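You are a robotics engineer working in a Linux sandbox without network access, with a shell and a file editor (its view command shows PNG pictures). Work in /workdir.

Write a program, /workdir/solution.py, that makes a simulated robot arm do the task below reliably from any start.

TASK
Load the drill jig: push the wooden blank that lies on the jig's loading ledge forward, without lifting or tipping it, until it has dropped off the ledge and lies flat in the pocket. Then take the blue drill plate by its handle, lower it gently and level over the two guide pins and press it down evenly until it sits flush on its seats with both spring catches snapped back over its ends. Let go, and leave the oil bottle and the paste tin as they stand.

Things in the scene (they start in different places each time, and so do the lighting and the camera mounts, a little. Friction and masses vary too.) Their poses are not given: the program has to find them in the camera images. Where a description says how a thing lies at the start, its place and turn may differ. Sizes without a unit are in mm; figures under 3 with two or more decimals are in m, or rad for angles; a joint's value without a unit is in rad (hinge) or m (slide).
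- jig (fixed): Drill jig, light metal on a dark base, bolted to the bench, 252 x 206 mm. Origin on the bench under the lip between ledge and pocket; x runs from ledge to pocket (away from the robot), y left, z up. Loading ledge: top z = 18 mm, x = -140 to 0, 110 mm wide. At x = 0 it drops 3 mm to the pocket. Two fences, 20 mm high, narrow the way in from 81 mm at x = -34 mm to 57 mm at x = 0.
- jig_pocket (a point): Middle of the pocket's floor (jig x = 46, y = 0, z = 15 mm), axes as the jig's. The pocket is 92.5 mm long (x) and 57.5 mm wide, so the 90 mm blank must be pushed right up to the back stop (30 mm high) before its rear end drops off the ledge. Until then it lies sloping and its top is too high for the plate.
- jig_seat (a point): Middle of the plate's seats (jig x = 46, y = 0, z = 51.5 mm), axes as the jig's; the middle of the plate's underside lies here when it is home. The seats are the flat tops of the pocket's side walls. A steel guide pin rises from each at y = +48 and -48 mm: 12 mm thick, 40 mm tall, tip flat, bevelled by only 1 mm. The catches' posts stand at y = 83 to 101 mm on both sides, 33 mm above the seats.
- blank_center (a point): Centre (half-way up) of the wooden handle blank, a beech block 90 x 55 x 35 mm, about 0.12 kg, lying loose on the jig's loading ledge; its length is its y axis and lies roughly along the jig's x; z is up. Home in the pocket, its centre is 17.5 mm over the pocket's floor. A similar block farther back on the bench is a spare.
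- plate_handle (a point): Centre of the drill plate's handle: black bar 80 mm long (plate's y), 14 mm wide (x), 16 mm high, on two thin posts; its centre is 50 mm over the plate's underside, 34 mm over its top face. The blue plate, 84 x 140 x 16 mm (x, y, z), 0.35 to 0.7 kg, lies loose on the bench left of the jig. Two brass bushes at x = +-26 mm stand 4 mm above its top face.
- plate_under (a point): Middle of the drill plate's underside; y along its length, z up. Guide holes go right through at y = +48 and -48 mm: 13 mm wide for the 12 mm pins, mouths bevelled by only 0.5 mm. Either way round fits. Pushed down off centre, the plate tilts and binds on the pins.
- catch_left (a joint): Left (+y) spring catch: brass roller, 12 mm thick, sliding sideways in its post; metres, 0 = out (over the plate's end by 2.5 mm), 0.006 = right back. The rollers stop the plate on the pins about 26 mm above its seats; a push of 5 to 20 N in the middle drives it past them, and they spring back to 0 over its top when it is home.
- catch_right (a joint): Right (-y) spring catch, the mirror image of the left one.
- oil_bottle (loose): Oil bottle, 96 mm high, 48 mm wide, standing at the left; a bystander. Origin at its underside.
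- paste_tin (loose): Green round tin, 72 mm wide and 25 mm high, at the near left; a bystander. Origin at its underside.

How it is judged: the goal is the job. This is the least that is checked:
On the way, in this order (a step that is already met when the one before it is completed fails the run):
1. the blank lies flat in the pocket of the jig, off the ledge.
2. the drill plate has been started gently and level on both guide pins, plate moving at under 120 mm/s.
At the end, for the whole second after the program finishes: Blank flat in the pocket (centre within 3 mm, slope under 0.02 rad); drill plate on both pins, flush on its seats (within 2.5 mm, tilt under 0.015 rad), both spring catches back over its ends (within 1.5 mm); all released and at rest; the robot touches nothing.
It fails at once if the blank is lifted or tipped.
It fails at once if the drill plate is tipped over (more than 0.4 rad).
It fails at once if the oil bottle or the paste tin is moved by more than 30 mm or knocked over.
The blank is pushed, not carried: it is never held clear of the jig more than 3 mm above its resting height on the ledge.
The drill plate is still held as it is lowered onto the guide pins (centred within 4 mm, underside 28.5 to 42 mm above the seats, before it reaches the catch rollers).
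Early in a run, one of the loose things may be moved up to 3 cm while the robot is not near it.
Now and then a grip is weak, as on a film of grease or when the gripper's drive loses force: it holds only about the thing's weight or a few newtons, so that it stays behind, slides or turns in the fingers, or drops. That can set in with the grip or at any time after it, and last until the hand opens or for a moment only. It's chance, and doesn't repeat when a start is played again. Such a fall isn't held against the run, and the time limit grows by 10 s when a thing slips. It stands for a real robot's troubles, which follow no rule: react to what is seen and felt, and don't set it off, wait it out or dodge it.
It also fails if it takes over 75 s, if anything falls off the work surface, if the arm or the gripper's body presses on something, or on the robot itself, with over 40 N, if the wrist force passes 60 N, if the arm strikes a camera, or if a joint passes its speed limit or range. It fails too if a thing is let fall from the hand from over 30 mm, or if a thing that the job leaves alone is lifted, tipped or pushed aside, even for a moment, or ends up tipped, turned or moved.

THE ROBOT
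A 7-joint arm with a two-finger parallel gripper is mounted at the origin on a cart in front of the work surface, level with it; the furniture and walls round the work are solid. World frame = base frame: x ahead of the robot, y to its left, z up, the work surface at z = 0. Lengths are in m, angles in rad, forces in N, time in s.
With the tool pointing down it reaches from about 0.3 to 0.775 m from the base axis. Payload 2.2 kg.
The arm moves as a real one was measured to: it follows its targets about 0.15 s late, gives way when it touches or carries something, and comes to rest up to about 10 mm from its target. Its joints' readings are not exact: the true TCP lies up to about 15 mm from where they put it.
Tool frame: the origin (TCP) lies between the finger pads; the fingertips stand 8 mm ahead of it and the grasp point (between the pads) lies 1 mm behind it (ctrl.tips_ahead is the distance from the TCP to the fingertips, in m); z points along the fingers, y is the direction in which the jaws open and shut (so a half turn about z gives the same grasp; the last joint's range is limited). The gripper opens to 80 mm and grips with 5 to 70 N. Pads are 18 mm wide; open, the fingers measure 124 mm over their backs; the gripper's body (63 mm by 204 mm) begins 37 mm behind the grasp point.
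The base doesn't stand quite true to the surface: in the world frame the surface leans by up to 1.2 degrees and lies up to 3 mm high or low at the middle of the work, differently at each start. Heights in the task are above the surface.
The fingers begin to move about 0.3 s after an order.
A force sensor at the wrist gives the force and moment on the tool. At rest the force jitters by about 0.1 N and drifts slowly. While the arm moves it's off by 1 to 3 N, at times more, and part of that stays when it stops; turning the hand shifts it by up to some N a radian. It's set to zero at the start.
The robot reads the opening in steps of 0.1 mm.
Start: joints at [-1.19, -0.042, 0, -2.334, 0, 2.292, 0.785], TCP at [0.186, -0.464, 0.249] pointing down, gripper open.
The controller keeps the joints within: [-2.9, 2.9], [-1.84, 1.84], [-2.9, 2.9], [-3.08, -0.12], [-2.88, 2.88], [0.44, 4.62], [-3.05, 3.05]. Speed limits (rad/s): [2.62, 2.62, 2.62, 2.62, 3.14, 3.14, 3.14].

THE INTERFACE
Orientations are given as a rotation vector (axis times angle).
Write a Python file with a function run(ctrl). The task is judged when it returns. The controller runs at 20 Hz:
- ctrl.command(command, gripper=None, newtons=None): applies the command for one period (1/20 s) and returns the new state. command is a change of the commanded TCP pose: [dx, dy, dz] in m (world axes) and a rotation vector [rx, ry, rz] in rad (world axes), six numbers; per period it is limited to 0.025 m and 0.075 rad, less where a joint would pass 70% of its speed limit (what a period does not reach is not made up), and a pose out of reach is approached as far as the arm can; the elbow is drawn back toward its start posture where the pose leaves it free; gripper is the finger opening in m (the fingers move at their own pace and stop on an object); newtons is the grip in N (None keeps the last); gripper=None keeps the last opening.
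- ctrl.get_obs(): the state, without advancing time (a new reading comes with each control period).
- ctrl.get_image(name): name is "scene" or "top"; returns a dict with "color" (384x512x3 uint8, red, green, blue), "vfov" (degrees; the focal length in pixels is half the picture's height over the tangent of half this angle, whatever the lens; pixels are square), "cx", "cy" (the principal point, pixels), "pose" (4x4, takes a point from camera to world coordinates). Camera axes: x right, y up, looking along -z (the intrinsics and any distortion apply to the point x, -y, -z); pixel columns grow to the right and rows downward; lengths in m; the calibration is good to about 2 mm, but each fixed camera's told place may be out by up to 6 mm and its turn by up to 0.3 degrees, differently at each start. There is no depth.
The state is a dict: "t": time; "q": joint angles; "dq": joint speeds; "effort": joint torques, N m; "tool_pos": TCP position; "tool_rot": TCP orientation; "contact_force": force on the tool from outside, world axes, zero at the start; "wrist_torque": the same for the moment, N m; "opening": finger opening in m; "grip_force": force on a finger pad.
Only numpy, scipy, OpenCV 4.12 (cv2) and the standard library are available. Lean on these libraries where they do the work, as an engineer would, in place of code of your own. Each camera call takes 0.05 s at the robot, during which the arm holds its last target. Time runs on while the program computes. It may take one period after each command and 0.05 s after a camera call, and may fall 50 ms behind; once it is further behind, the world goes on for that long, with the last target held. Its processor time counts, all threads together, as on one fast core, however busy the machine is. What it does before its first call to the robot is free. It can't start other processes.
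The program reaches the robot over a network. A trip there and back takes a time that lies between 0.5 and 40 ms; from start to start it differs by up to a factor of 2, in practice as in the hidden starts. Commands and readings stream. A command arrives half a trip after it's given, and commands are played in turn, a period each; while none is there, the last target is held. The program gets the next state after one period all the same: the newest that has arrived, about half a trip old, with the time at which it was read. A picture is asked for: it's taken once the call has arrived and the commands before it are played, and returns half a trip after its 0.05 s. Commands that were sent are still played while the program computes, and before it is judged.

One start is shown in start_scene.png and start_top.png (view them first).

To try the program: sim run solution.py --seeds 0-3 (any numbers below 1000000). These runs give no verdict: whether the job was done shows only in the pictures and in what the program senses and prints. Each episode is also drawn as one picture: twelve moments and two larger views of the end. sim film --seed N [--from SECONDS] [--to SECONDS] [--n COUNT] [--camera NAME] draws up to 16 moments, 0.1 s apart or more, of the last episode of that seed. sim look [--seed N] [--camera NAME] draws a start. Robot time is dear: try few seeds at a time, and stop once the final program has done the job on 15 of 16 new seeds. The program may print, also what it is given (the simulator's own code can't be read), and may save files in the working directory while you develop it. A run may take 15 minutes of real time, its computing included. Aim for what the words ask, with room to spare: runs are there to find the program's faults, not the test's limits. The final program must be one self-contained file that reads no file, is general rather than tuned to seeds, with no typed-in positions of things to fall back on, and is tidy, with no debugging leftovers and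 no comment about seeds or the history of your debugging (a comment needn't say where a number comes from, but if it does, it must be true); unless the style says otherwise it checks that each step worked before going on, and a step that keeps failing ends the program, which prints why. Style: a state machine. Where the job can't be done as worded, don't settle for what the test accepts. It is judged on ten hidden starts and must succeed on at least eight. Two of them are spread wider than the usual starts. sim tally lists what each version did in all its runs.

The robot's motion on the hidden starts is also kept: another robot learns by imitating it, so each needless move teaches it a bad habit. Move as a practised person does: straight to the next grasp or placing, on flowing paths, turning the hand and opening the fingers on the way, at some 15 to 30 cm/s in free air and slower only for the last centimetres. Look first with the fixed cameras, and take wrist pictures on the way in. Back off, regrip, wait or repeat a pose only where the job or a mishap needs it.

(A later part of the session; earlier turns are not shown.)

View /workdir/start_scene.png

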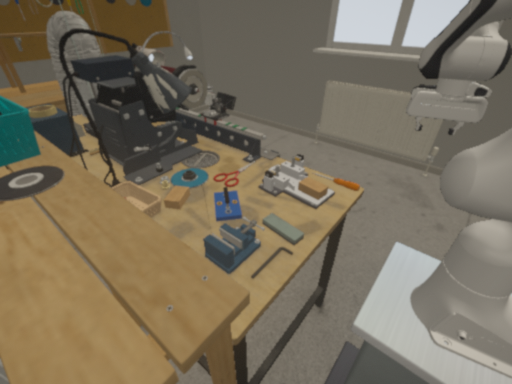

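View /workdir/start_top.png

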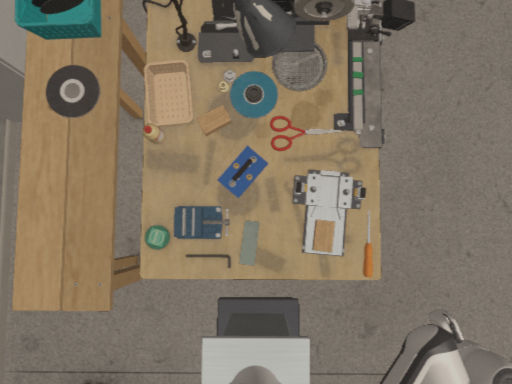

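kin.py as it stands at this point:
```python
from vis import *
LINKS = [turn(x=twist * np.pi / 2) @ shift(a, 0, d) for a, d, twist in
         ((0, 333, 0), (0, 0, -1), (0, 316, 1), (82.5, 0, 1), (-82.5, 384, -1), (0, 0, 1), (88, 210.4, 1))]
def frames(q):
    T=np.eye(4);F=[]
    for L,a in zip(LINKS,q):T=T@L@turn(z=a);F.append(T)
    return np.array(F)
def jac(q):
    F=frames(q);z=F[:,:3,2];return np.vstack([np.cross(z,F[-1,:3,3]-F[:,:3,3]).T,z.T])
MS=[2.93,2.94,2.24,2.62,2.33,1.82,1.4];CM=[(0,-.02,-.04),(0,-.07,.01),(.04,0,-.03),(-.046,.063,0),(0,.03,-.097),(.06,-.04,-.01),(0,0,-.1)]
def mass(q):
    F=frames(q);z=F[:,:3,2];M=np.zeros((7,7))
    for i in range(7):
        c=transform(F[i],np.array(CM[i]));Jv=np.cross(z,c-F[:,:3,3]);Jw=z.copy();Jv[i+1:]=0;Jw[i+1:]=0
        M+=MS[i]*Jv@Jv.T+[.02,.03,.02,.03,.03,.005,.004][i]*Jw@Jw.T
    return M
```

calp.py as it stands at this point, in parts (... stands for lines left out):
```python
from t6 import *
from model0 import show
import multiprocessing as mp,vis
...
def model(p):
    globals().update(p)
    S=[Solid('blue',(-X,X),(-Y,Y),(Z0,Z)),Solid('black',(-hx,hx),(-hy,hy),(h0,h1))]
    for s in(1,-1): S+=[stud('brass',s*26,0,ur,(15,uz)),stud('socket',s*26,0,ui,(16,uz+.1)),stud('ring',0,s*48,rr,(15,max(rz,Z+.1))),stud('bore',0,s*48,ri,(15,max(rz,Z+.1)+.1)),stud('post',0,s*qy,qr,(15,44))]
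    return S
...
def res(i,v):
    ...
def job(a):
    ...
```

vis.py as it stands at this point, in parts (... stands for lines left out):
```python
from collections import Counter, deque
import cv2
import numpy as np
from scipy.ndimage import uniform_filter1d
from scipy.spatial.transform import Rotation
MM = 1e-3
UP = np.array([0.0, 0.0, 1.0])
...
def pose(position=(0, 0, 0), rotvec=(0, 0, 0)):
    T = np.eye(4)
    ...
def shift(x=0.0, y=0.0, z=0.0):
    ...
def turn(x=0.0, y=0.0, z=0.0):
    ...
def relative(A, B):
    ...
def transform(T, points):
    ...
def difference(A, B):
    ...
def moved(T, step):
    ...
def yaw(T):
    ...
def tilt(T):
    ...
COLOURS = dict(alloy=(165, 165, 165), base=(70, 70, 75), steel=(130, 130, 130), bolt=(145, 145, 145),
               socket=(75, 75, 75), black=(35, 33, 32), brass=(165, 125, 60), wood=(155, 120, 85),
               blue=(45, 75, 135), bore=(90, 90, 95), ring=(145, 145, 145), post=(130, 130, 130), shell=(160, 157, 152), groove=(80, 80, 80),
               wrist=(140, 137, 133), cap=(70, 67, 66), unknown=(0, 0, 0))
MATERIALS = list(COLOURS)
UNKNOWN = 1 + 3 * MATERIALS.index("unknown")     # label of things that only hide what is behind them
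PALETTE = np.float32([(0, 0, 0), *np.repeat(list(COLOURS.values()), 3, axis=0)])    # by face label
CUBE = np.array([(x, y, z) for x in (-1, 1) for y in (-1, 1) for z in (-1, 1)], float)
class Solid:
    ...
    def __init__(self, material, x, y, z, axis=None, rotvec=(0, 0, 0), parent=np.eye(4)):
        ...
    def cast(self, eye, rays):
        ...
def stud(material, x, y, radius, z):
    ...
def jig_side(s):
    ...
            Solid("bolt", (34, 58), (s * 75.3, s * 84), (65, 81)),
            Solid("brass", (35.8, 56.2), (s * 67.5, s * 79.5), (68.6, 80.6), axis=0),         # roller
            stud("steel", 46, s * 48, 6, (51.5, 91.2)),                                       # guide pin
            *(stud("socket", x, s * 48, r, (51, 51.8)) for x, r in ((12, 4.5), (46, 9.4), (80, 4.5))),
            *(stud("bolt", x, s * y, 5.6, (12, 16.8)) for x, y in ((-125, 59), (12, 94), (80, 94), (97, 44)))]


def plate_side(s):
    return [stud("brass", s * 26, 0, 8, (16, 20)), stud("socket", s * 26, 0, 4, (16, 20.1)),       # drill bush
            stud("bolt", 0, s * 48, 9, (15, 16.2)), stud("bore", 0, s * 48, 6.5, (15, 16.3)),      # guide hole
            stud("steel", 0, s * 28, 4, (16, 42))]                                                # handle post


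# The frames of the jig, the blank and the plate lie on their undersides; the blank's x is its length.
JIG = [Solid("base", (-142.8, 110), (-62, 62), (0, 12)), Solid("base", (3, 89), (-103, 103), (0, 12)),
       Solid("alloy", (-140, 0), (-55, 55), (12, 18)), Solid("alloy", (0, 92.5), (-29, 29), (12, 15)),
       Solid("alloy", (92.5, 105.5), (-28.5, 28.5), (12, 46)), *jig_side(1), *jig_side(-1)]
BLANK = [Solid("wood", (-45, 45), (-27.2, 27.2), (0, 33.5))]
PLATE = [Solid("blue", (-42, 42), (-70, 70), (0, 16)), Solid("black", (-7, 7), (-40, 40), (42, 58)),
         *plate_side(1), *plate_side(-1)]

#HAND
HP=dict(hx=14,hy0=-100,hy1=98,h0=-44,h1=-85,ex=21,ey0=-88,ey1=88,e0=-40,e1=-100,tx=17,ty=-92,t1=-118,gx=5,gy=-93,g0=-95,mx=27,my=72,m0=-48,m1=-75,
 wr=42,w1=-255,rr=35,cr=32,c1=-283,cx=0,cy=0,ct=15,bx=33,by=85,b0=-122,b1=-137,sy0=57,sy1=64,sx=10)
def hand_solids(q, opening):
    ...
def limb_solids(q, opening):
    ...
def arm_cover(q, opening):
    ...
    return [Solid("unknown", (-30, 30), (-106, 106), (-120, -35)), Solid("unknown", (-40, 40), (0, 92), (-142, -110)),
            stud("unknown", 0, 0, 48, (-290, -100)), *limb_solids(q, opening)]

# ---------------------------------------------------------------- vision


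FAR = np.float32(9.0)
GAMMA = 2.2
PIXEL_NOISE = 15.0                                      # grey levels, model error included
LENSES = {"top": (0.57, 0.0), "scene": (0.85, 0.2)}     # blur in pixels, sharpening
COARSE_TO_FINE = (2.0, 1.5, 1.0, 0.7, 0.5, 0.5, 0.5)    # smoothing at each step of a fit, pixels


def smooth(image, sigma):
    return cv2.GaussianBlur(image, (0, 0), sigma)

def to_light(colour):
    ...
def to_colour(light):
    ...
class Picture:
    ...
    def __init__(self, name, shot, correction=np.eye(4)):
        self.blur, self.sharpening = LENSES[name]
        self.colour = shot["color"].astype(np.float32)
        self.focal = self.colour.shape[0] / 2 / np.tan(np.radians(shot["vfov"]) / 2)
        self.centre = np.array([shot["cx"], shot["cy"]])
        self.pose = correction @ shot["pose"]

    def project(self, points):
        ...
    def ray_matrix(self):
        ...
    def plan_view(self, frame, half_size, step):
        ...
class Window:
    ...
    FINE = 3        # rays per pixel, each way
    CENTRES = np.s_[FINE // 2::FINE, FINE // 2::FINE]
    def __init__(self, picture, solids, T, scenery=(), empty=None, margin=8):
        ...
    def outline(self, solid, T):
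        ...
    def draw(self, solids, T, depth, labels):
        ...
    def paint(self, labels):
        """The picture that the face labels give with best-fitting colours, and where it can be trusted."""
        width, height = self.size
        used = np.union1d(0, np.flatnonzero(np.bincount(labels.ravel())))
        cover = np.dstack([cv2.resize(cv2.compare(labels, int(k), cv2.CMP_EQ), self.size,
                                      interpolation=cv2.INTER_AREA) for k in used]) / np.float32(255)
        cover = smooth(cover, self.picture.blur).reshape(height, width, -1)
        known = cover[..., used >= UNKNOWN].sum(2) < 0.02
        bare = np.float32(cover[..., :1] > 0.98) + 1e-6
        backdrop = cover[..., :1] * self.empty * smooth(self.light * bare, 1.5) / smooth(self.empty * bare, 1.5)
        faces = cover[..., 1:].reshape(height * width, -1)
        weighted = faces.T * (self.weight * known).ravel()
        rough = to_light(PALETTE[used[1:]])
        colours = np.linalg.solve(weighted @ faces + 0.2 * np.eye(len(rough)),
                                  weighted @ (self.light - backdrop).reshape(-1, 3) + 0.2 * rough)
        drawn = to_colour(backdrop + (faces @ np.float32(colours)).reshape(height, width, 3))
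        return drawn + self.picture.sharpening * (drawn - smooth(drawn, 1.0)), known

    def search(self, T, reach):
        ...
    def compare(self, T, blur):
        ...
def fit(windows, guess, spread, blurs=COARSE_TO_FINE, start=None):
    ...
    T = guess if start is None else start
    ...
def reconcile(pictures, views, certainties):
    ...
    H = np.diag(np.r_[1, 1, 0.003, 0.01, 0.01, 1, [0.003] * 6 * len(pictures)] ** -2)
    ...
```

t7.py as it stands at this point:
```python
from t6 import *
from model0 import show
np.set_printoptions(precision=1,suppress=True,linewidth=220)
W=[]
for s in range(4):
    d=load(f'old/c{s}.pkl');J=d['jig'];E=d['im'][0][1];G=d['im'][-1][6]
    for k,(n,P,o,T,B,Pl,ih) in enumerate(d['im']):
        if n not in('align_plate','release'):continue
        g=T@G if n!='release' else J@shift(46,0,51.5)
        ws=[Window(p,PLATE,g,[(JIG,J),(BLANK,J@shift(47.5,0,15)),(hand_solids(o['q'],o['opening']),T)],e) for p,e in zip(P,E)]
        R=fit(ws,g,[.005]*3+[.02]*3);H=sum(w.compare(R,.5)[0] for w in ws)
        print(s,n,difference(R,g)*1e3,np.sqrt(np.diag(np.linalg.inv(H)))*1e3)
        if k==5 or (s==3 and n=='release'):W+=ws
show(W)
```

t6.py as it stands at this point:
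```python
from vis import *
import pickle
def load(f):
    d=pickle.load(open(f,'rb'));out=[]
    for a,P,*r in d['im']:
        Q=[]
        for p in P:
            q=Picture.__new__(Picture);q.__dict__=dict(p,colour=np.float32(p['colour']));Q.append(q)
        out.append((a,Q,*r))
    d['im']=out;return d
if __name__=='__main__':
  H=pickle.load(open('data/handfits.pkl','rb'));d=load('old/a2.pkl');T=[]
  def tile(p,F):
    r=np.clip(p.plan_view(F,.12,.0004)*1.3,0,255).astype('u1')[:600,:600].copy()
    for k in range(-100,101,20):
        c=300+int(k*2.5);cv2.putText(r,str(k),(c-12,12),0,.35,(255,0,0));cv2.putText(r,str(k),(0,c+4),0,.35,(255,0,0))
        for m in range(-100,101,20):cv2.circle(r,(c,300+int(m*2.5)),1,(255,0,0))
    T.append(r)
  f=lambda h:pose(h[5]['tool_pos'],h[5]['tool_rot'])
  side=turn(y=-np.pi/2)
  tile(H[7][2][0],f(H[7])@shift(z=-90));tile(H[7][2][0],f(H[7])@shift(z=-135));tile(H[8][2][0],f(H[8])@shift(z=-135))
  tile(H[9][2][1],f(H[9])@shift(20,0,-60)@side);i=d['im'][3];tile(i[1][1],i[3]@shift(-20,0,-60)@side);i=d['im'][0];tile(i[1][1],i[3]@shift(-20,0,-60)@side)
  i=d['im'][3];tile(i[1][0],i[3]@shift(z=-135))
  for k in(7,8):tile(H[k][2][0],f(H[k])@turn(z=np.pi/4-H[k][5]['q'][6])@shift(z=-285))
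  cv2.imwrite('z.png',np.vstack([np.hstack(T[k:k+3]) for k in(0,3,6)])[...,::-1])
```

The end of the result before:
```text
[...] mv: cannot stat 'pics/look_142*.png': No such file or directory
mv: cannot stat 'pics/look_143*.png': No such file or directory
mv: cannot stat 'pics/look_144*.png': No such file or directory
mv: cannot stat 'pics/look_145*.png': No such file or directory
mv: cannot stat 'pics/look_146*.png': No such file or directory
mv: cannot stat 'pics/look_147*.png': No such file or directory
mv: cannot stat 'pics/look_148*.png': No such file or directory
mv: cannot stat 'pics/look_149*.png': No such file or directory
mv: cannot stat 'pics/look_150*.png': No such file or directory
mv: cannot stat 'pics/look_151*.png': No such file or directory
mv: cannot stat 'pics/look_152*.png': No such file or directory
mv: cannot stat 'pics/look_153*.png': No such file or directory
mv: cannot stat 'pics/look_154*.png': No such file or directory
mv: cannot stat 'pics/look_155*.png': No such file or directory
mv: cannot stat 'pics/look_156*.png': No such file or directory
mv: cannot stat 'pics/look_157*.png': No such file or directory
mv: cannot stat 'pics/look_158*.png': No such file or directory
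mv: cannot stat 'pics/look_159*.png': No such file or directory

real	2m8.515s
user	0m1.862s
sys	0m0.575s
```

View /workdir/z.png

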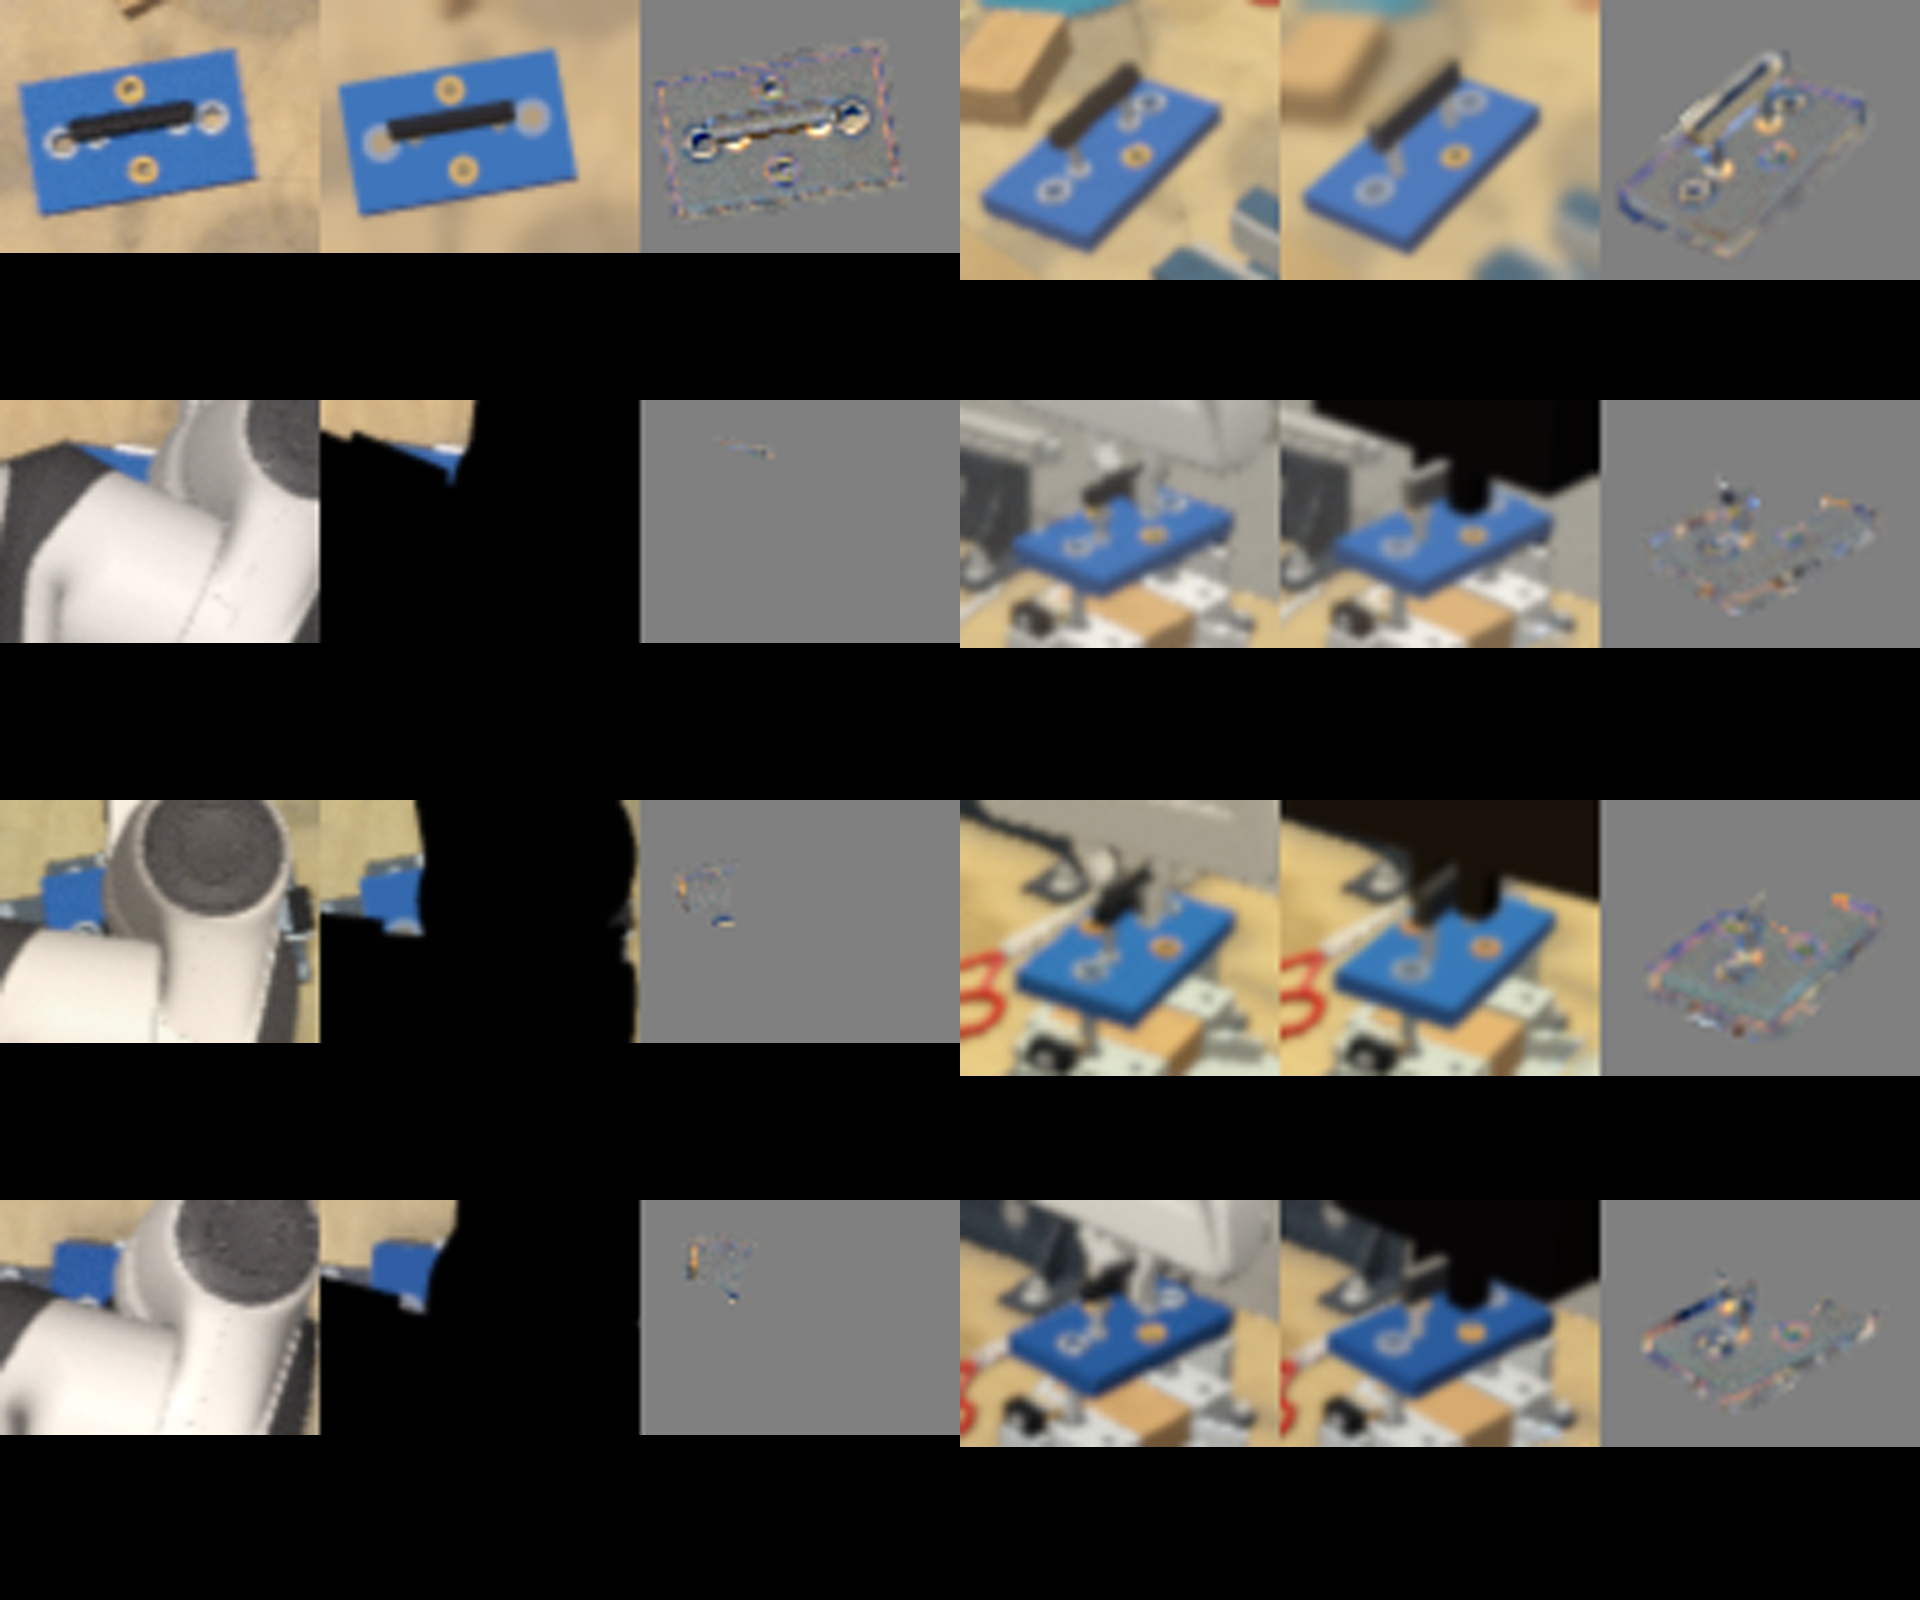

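```bash
cd /workdir; export OMP_NUM_THREADS=1 OPENBLAS_NUM_THREADS=1; ls pics | tail -4; sed -i "s/if k==0:/if k==2:/; s/qr=4,/qr=4,fr=7,fz=19,/; s/stud('post',0,s\*qy,qr,(15,44))/&,stud('ring',0,s*qy,fr,(15,fz))/; s/range(14)/range(24)/; s/rr=9,/rr=10.5,/;s/ur=8,/ur=9,/" calp.py; python3 calp.py
```

View /workdir/z.png

```text
look_62.png
look_7.png
look_8.png
look_9.png
3.83 2.96 2.68 2.63 2.62 2.62 2.62 2.62 2.62 2.63 2.63 2.63 2.63 2.63 2.63 2.63 2.63 2.63 2.64 2.63 2.64 2.63 2.63 2.64 {'X': 41.9, 'Y': 69.9, 'Z': 15.4, 'Z0': 0.0, 'hx': 6.6, 'hy': 39.0, 'h0': 44.1, 'h1': 55.8, 'ur': 8.6, 'ui': 4.8, 'uz': 19.8, 'rr': 10.3, 'ri': 6.7, 'rz': 18.7, 'qy': 26.2, 'qr': 3.9, 'fr': 7.2, 'fz': 17.9, 'b0': 5.7, 'b1': 7.6, 's0': -0.0, 's1': -0.4, 'gm': 18.2}
0 1 [-0.2 -0.3 -0.8 -6.  10.2 -0. ]
0 1 [  5.   -0.8  -2.2 -17.4 -17.2  -9.4]
0 2 [ 0.   0.4  0.1 -1.4  2.  -5.4]
0 2 [ 0.2 -0.2  0.1  3.2  0.8  6.5]
1 1 [ -0.5  -0.8   0.5 -17.1   9.6   0.8]
1 1 [ 2.3 -0.3 -1.3 -9.5 -2.6 -3.9]
1 2 [ 1.6 -1.6 -1.9  6.9  0.1 10.8]
1 2 [ 1.1 -0.9  0.1  0.9 -6.5  3.4]
1 2 [-1.9  1.3 -1.1  7.   5.6  6.6]
1 2 [  1.   -0.6   0.1   3.1 -10.6   7.5]
1 2 [ 1.6 -0.8 -1.   2.  -9.8 11.4]
2 1 [-0.8 -0.5  2.8  0.3 15.1  1.7]
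2 1 [  0.3   1.6   0.8 -12.3  11.   -0.9]
2 2 [  0.8   0.4   0.2   6.6 -11.    3.9]
2 2 [ -0.4   0.6   0.9   0.8 -14.4   4. ]
2 2 [-0.4  1.3  0.2 14.2 -8.8  2.2]
2 2 [  0.8   0.4   0.7  -0.5 -24.   -2.8]
2 2 [-0.5  0.9  0.2  4.9 -5.1 -5.2]
3 1 [-0.8 -0.5  2.9  2.4  7.6  0.2]
3 1 [ 0.1  1.5  1.5 -3.3 11.3  1.8]
3 2 [ 0.1  0.3 -0.9  9.4 -2.9 10.1]
3 2 [ 0.5  0.   0.1  2.2 -6.  10.8]
3 2 [ 0.8 -0.1 -0.1  5.  -9.3 13.9]
3 2 [ 0.6  0.1  0.1  5.9 -1.5  9.6]
3 2 [ 0.6 -0.3 -0.7  3.  -5.7 14.6]
```

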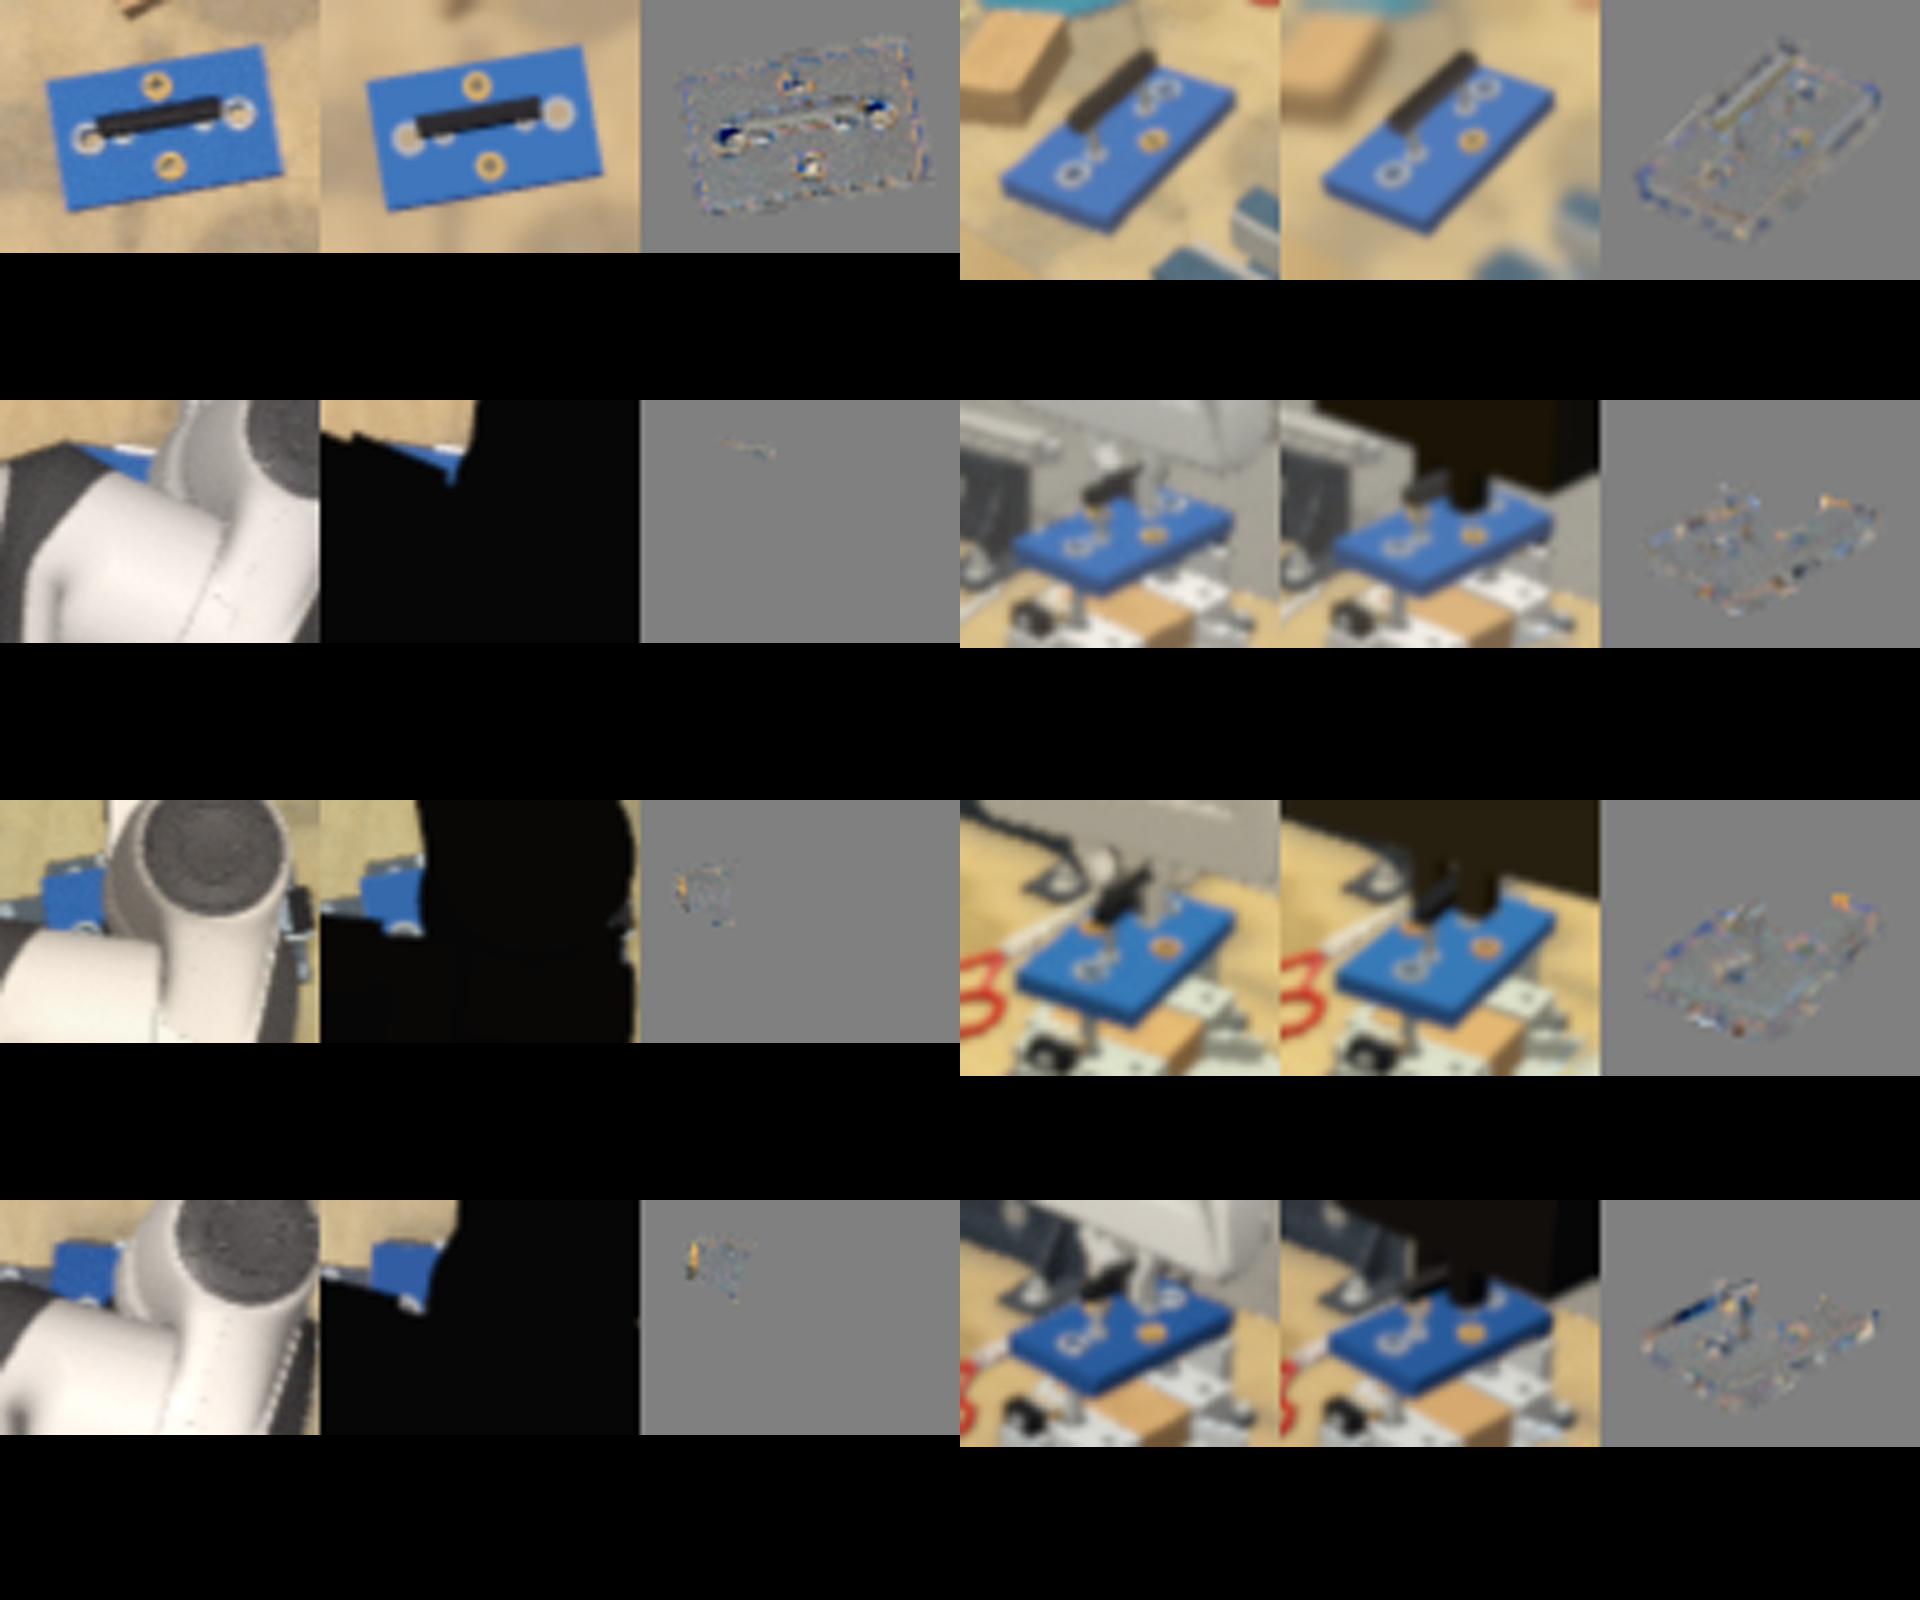

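```bash
cd /workdir; export OMP_NUM_THREADS=1 OPENBLAS_NUM_THREADS=1; python3 - <<'E'
s=open('vis.py').read()
a=s.index('def plate_side');b=s.index("# The frames of the jig")
s=s[:a]+'''def plate_side(s):
    return [stud("brass", s * 26, 0, 8.6, (15, 20)), stud("socket", s * 26, 0, 4.8, (16, 20.1)),    # drill bush
            stud("ring", 0, s * 48, 10.3, (15, 18.6)), stud("bore", 0, s * 48, 6.7, (16, 18.7)),    # guide hole
            stud("ring", 0, s * 26, 7.2, (15, 18)), stud("post", 0, s * 26, 4, (16, 44))]           # handle post


'''+s[b:]
s=s.replace('(-70, 70), (0, 16)), Solid("black", (-7, 7), (-40, 40), (42, 58))','(-70, 70), (0, 15.6)), Solid("black", (-6.6, 6.6), (-39, 39), (44, 56))')
s=s.replace("GAMMA = 2.2","GAMMA = 2.0").replace('LENSES = {"top": (0.57, 0.0), "scene": (0.85, 0.2)}     # blur in pixels, sharpening','LENSES = {"top": 0.57, "scene": 0.78}                   # blur, pixels')
s=s.replace("self.blur, self.sharpening =","self.blur =").replace("""        drawn = to_colour(backdrop + (faces @ np.float32(colours)).reshape(height, width, 3))
        return drawn + self.picture.sharpening * (drawn - smooth(drawn, 1.0)), known""","""        return to_colour(backdrop + (faces @ np.float32(colours)).reshape(height, width, 3)), known""")
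open('vis.py','w').write(s)
E
sed -i "s/colour=np.float32(p\['colour'\]))/colour=np.float32(p['colour']),blur=min(p['blur'],.78))/" t6.py
cat > t8.py <<'E'
from t6 import *
from kin import *
np.set_printoptions(precision=1,suppress=True,linewidth=220)
for s in range(4):
    d=load(f'old/c{s}.pkl');J=d['jig'];E=d['im'][0][1];G=d['im'][-1][6];t=np.array([l[4]['t'] for l in d['log']]);q=np.array([l[4]['q'] for l in d['log']]);o0=d['im'][4][2]
    for k,(n,P,o,T,B,Pl,ih) in enumerate(d['im']):
        if n!='align_plate':continue
        g=T@G;ws=[Window(p,PLATE,g,[(JIG,J),(BLANK,J@shift(47.5,0,15)),(arm_cover(o['q'],o['opening']),T)],e) for p,e in zip(P,E)]
        R=fit(ws,g,[.005]*3+[.02]*3,(1,1)+(.5,)*10)
        print(s,'%.1f'%o['t'],difference(R,g)*1e3,'dq',(o['q']-o0['q'])*1e3,'eff',o['effort']-o0['effort'],'Fz %.1f'%o['contact_force'][2])
E
python3 t8.py; for i in $(seq 3 62); do mv pics/look_$i.png looks/$((i+97)).png; done; ls pics | grep look; python3 -c "
import cv2,numpy as np
T=[]
for s in range(100,160):
    a=cv2.imread(f'looks/{s}.png')[115:290,165:385].copy();cv2.putText(a,str(s),(2,170),0,.5,(0,0,255));T.append(a)
cv2.imwrite('z.png',np.vstack([np.hstack(T[i:i+8]) for i in range(0,56,8)]))"
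```

View /workdir/z.png

```text
0 14.8 [-0.3  0.4  0.1 -1.8  4.7 -7.6] dq [0. 0. 0. 0. 0. 0. 0.] eff [0. 0. 0. 0. 0. 0. 0.] Fz -6.2
0 16.7 [ 0.1  0.4  0.2  5.8 -1.1  9.2] dq [-35.8  13.8  36.4  -3.4 -25.5  18.3  -1.4] eff [-0.3 -1.   0.5 -1.4 -1.4  1.7 -0.2] Fz -6.4
1 13.8 [ 1.  -1.1 -1.6  3.4  8.3  6.2] dq [0. 0. 0. 0. 0. 0. 0.] eff [0. 0. 0. 0. 0. 0. 0.] Fz -4.7
1 15.6 [ 1.  -0.7 -0.   0.9 -5.2  0.7] dq [  0.   -7.1  -2.7 -24.4   0.2  28.2  -1.9] eff [ 0.1  1.3 -1.6  0.4 -1.7 -0.   0. ] Fz -4.6
1 17.6 [-1.3  0.7 -1.7  6.5  2.2  8.8] dq [  2.2   4.6  -6.4 -10.7  -8.5  28.2  -7.2] eff [ 0.5  0.3 -1.5  0.8 -1.8 -1.5  0. ] Fz -4.5
1 19.4 [ 1.  -0.6 -0.   1.7 -7.4  2.6] dq [  9.1   1.7 -13.4  -9.7  -8.5  21.6  -5.8] eff [ 0.4 -0.1 -1.7  0.1 -1.6 -1.6  0.8] Fz -4.5
1 21.7 [ 1.7 -1.  -1.3  2.8 -8.8  9.7] dq [  9.4  -0.6 -13.6  -8.5  -8.5   1.1  -2.6] eff [ 0.1  0.2 -1.2  1.  -0.9 -1.7  0.6] Fz -3.9
1 23.5 [ 1.  -0.6 -0.2  6.  -0.6  4.3] dq [ 11.   -1.8 -13.6  -8.5  -8.5  -0.8   4.4] eff [ 0.4  2.8 -0.6 -0.1 -0.4 -1.3  0.7] Fz -4.3
1 25.4 [ 0.1 -0.1 -0.3  4.4  3.5  1.2] dq [ 11.    5.2 -13.6  -5.7  -8.5  11.8   4.4] eff [ 0.3 -0.  -0.3  1.1 -0.3 -1.2  0.5] Fz -4.3
1 27.2 [ 1.2 -0.9 -0.4  1.6 -4.3  3.5] dq [ 11.    2.1 -13.6 -10.4  -7.2  11.8  -4.8] eff [-1.2  0.  -0.8 -0.2 -0.  -0.3  0. ] Fz -4.5
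2 14.2 [ 0.4  1.2  0.4 10.6 -4.1  1.7] dq [0. 0. 0. 0. 0. 0. 0.] eff [0. 0. 0. 0. 0. 0. 0.] Fz -5.0
2 16.1 [-0.6  0.8  1.  -6.3 -8.8 -4.3] dq [-48.6  10.4  46.4 -10.1 -26.9  27.5  -1.9] eff [-0.3  3.3  0.5  1.1 -1.6 -0.2 -0.4] Fz -4.7
2 17.9 [-0.5  1.   0.1  6.6 -2.2 -3.7] dq [-71.9  17.6  70.3  -1.4 -30.7  28.2  -2. ] eff [-0.4  1.4  0.8  1.  -1.6 -0.9 -0. ] Fz -4.7
2 19.6 [  1.1  -0.1  -0.1   3.9 -10.5   2.5] dq [-78.4   9.2  77.  -10.9 -35.6  28.2  10. ] eff [-0.4 -0.   0.9 -0.3 -1.6 -1.4  0.3] Fz -5.2
2 21.7 [-0.6  0.7  0.   0.1  4.3 -9.2] dq [-83.6   0.6  84.1 -18.8 -42.7  28.2  18.9] eff [-0.4  0.4  1.1  0.3 -1.6 -1.5  0.3] Fz -4.5
2 23.5 [-0.3  0.2  0.8 -7.6 -2.2 -4.5] dq [-86.1   0.3  86.  -22.2 -45.6  33.1  19.5] eff [-0.4  2.4  1.1 -0.3 -1.6  0.   0.3] Fz -4.7
3 13.9 [ 0.3  0.2 -1.2  9.5 -1.3 13.4] dq [0. 0. 0. 0. 0. 0. 0.] eff [0. 0. 0. 0. 0. 0. 0.] Fz -5.1
3 15.8 [ 0.7 -0.1 -0.3  5.1 -3.1 13.2] dq [ -7.5  -6.5   5.4 -27.6   0.   26.   -0.9] eff [-1.   1.8  0.3  0.5 -0.3 -0.  -0.1] Fz -5.2
3 18.0 [ 0.7 -0.4 -0.3  2.9 -4.9  9.4] dq [-10.3  10.6   7.8 -10.4   0.   26.5  -1.6] eff [-1.   0.5  0.2  0.9 -1.2 -1.1 -0. ] Fz -5.1
3 19.6 [ 1.  -0.3 -0.5  6.2  0.2 12. ] dq [-11.2   6.1   7.8 -12.8  -9.5  14.5  -1.6] eff [-1.   0.  -0.7 -0.3 -1.8 -1.6  0.3] Fz -5.1
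3 21.6 [-0.3  0.4 -0.2  1.7  3.4  4.5] dq [-12.2  -2.7   7.8 -24.1 -10.6  24.5  -1.6] eff [-0.8  0.5 -0.6 -0.  -1.7 -1.5  0.5] Fz -5.1
3 23.4 [-0.1  0.3  0.2  3.4  5.   1.5] dq [-16.3   0.7  10.8 -24.1 -10.6  24.5  -1.6] eff [-1.   3.7  0.3  0.9 -1.  -0.8 -0. ] Fz -5.0
look_1.png
```

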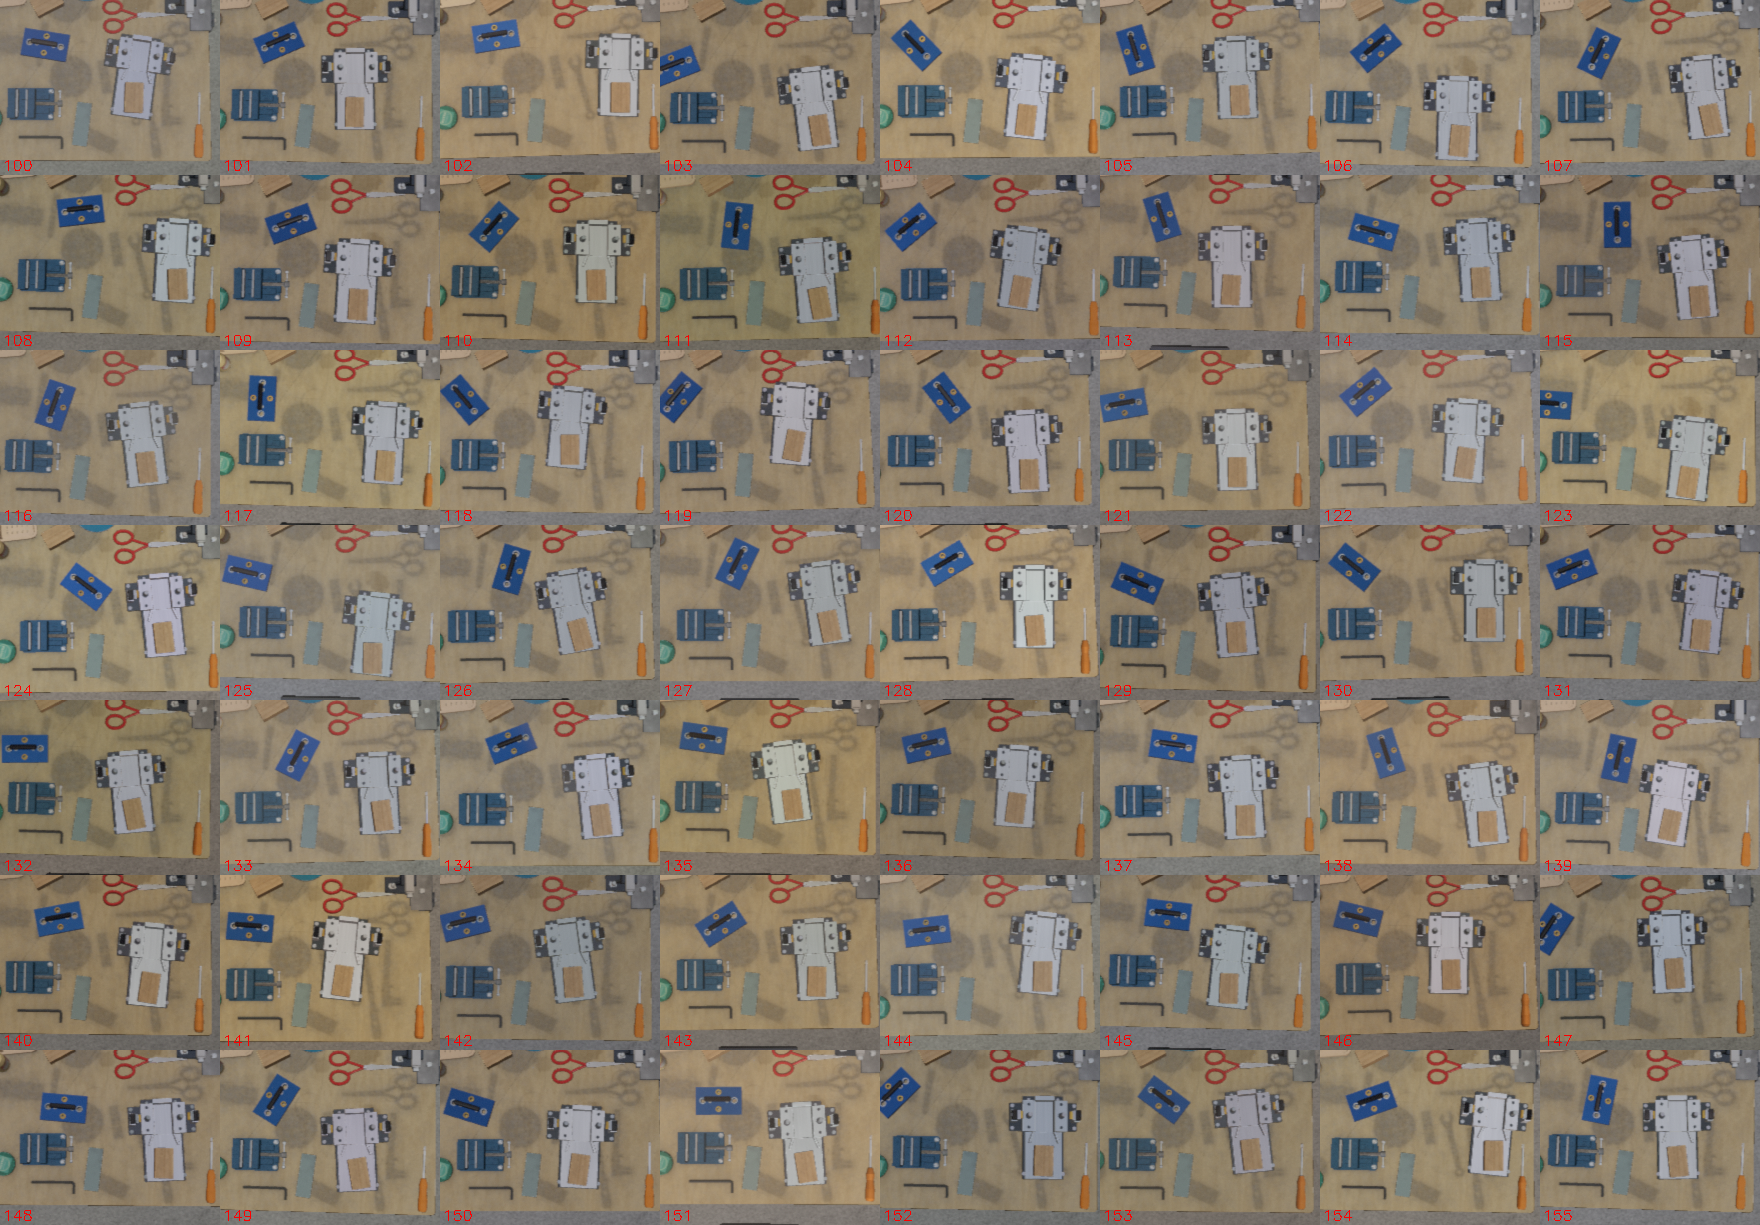

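```bash
cd /workdir; cat > t9.py <<'E'
from t6 import *
T=[cv2.resize(cv2.imread(f'looks/{s}.png')[90:210,105:225],None,fx=4,fy=4,interpolation=cv2.INTER_CUBIC) for s in(152,147,119,123)]
d=pickle.load(open('data/s4.pkl','rb'));b=[cv2.resize(d[n][0]['color'][...,::-1],(960,720),interpolation=cv2.INTER_CUBIC) for n in('top','scene')]
P=[Picture(n,d[n][0]) for n in('top','scene')]
for z,c in((.1,(255,0,0)),(.15,(0,255,0)),(.2,(0,0,255)),(.25,(0,0,0))):
    for px in((122,100),(124,200)):
        r=P[0].ray_matrix()@[*px,1];e=P[0].pose[:3,3];X=e+r*(z-e[2])/r[2];print(X)
        for p,i in zip(P,b):cv2.circle(i,tuple(np.int32(p.project(X)*960/512).tolist()),3,c,-1)
cv2.imwrite('z.png',np.vstack([np.hstack(T),np.hstack(b)]))
E
python3 t9.py
```

View /workdir/z.png

```text
[0.85495869 0.3812678  0.1       ]
[0.56881374 0.37794069 0.1       ]
[0.84042387 0.36673697 0.15      ]
[0.56546867 0.36353996 0.15      ]
[0.82588905 0.35220614 0.2       ]
[0.56212359 0.34913924 0.2       ]
[0.81135423 0.33767531 0.25      ]
[0.55877852 0.33473852 0.25      ]
```

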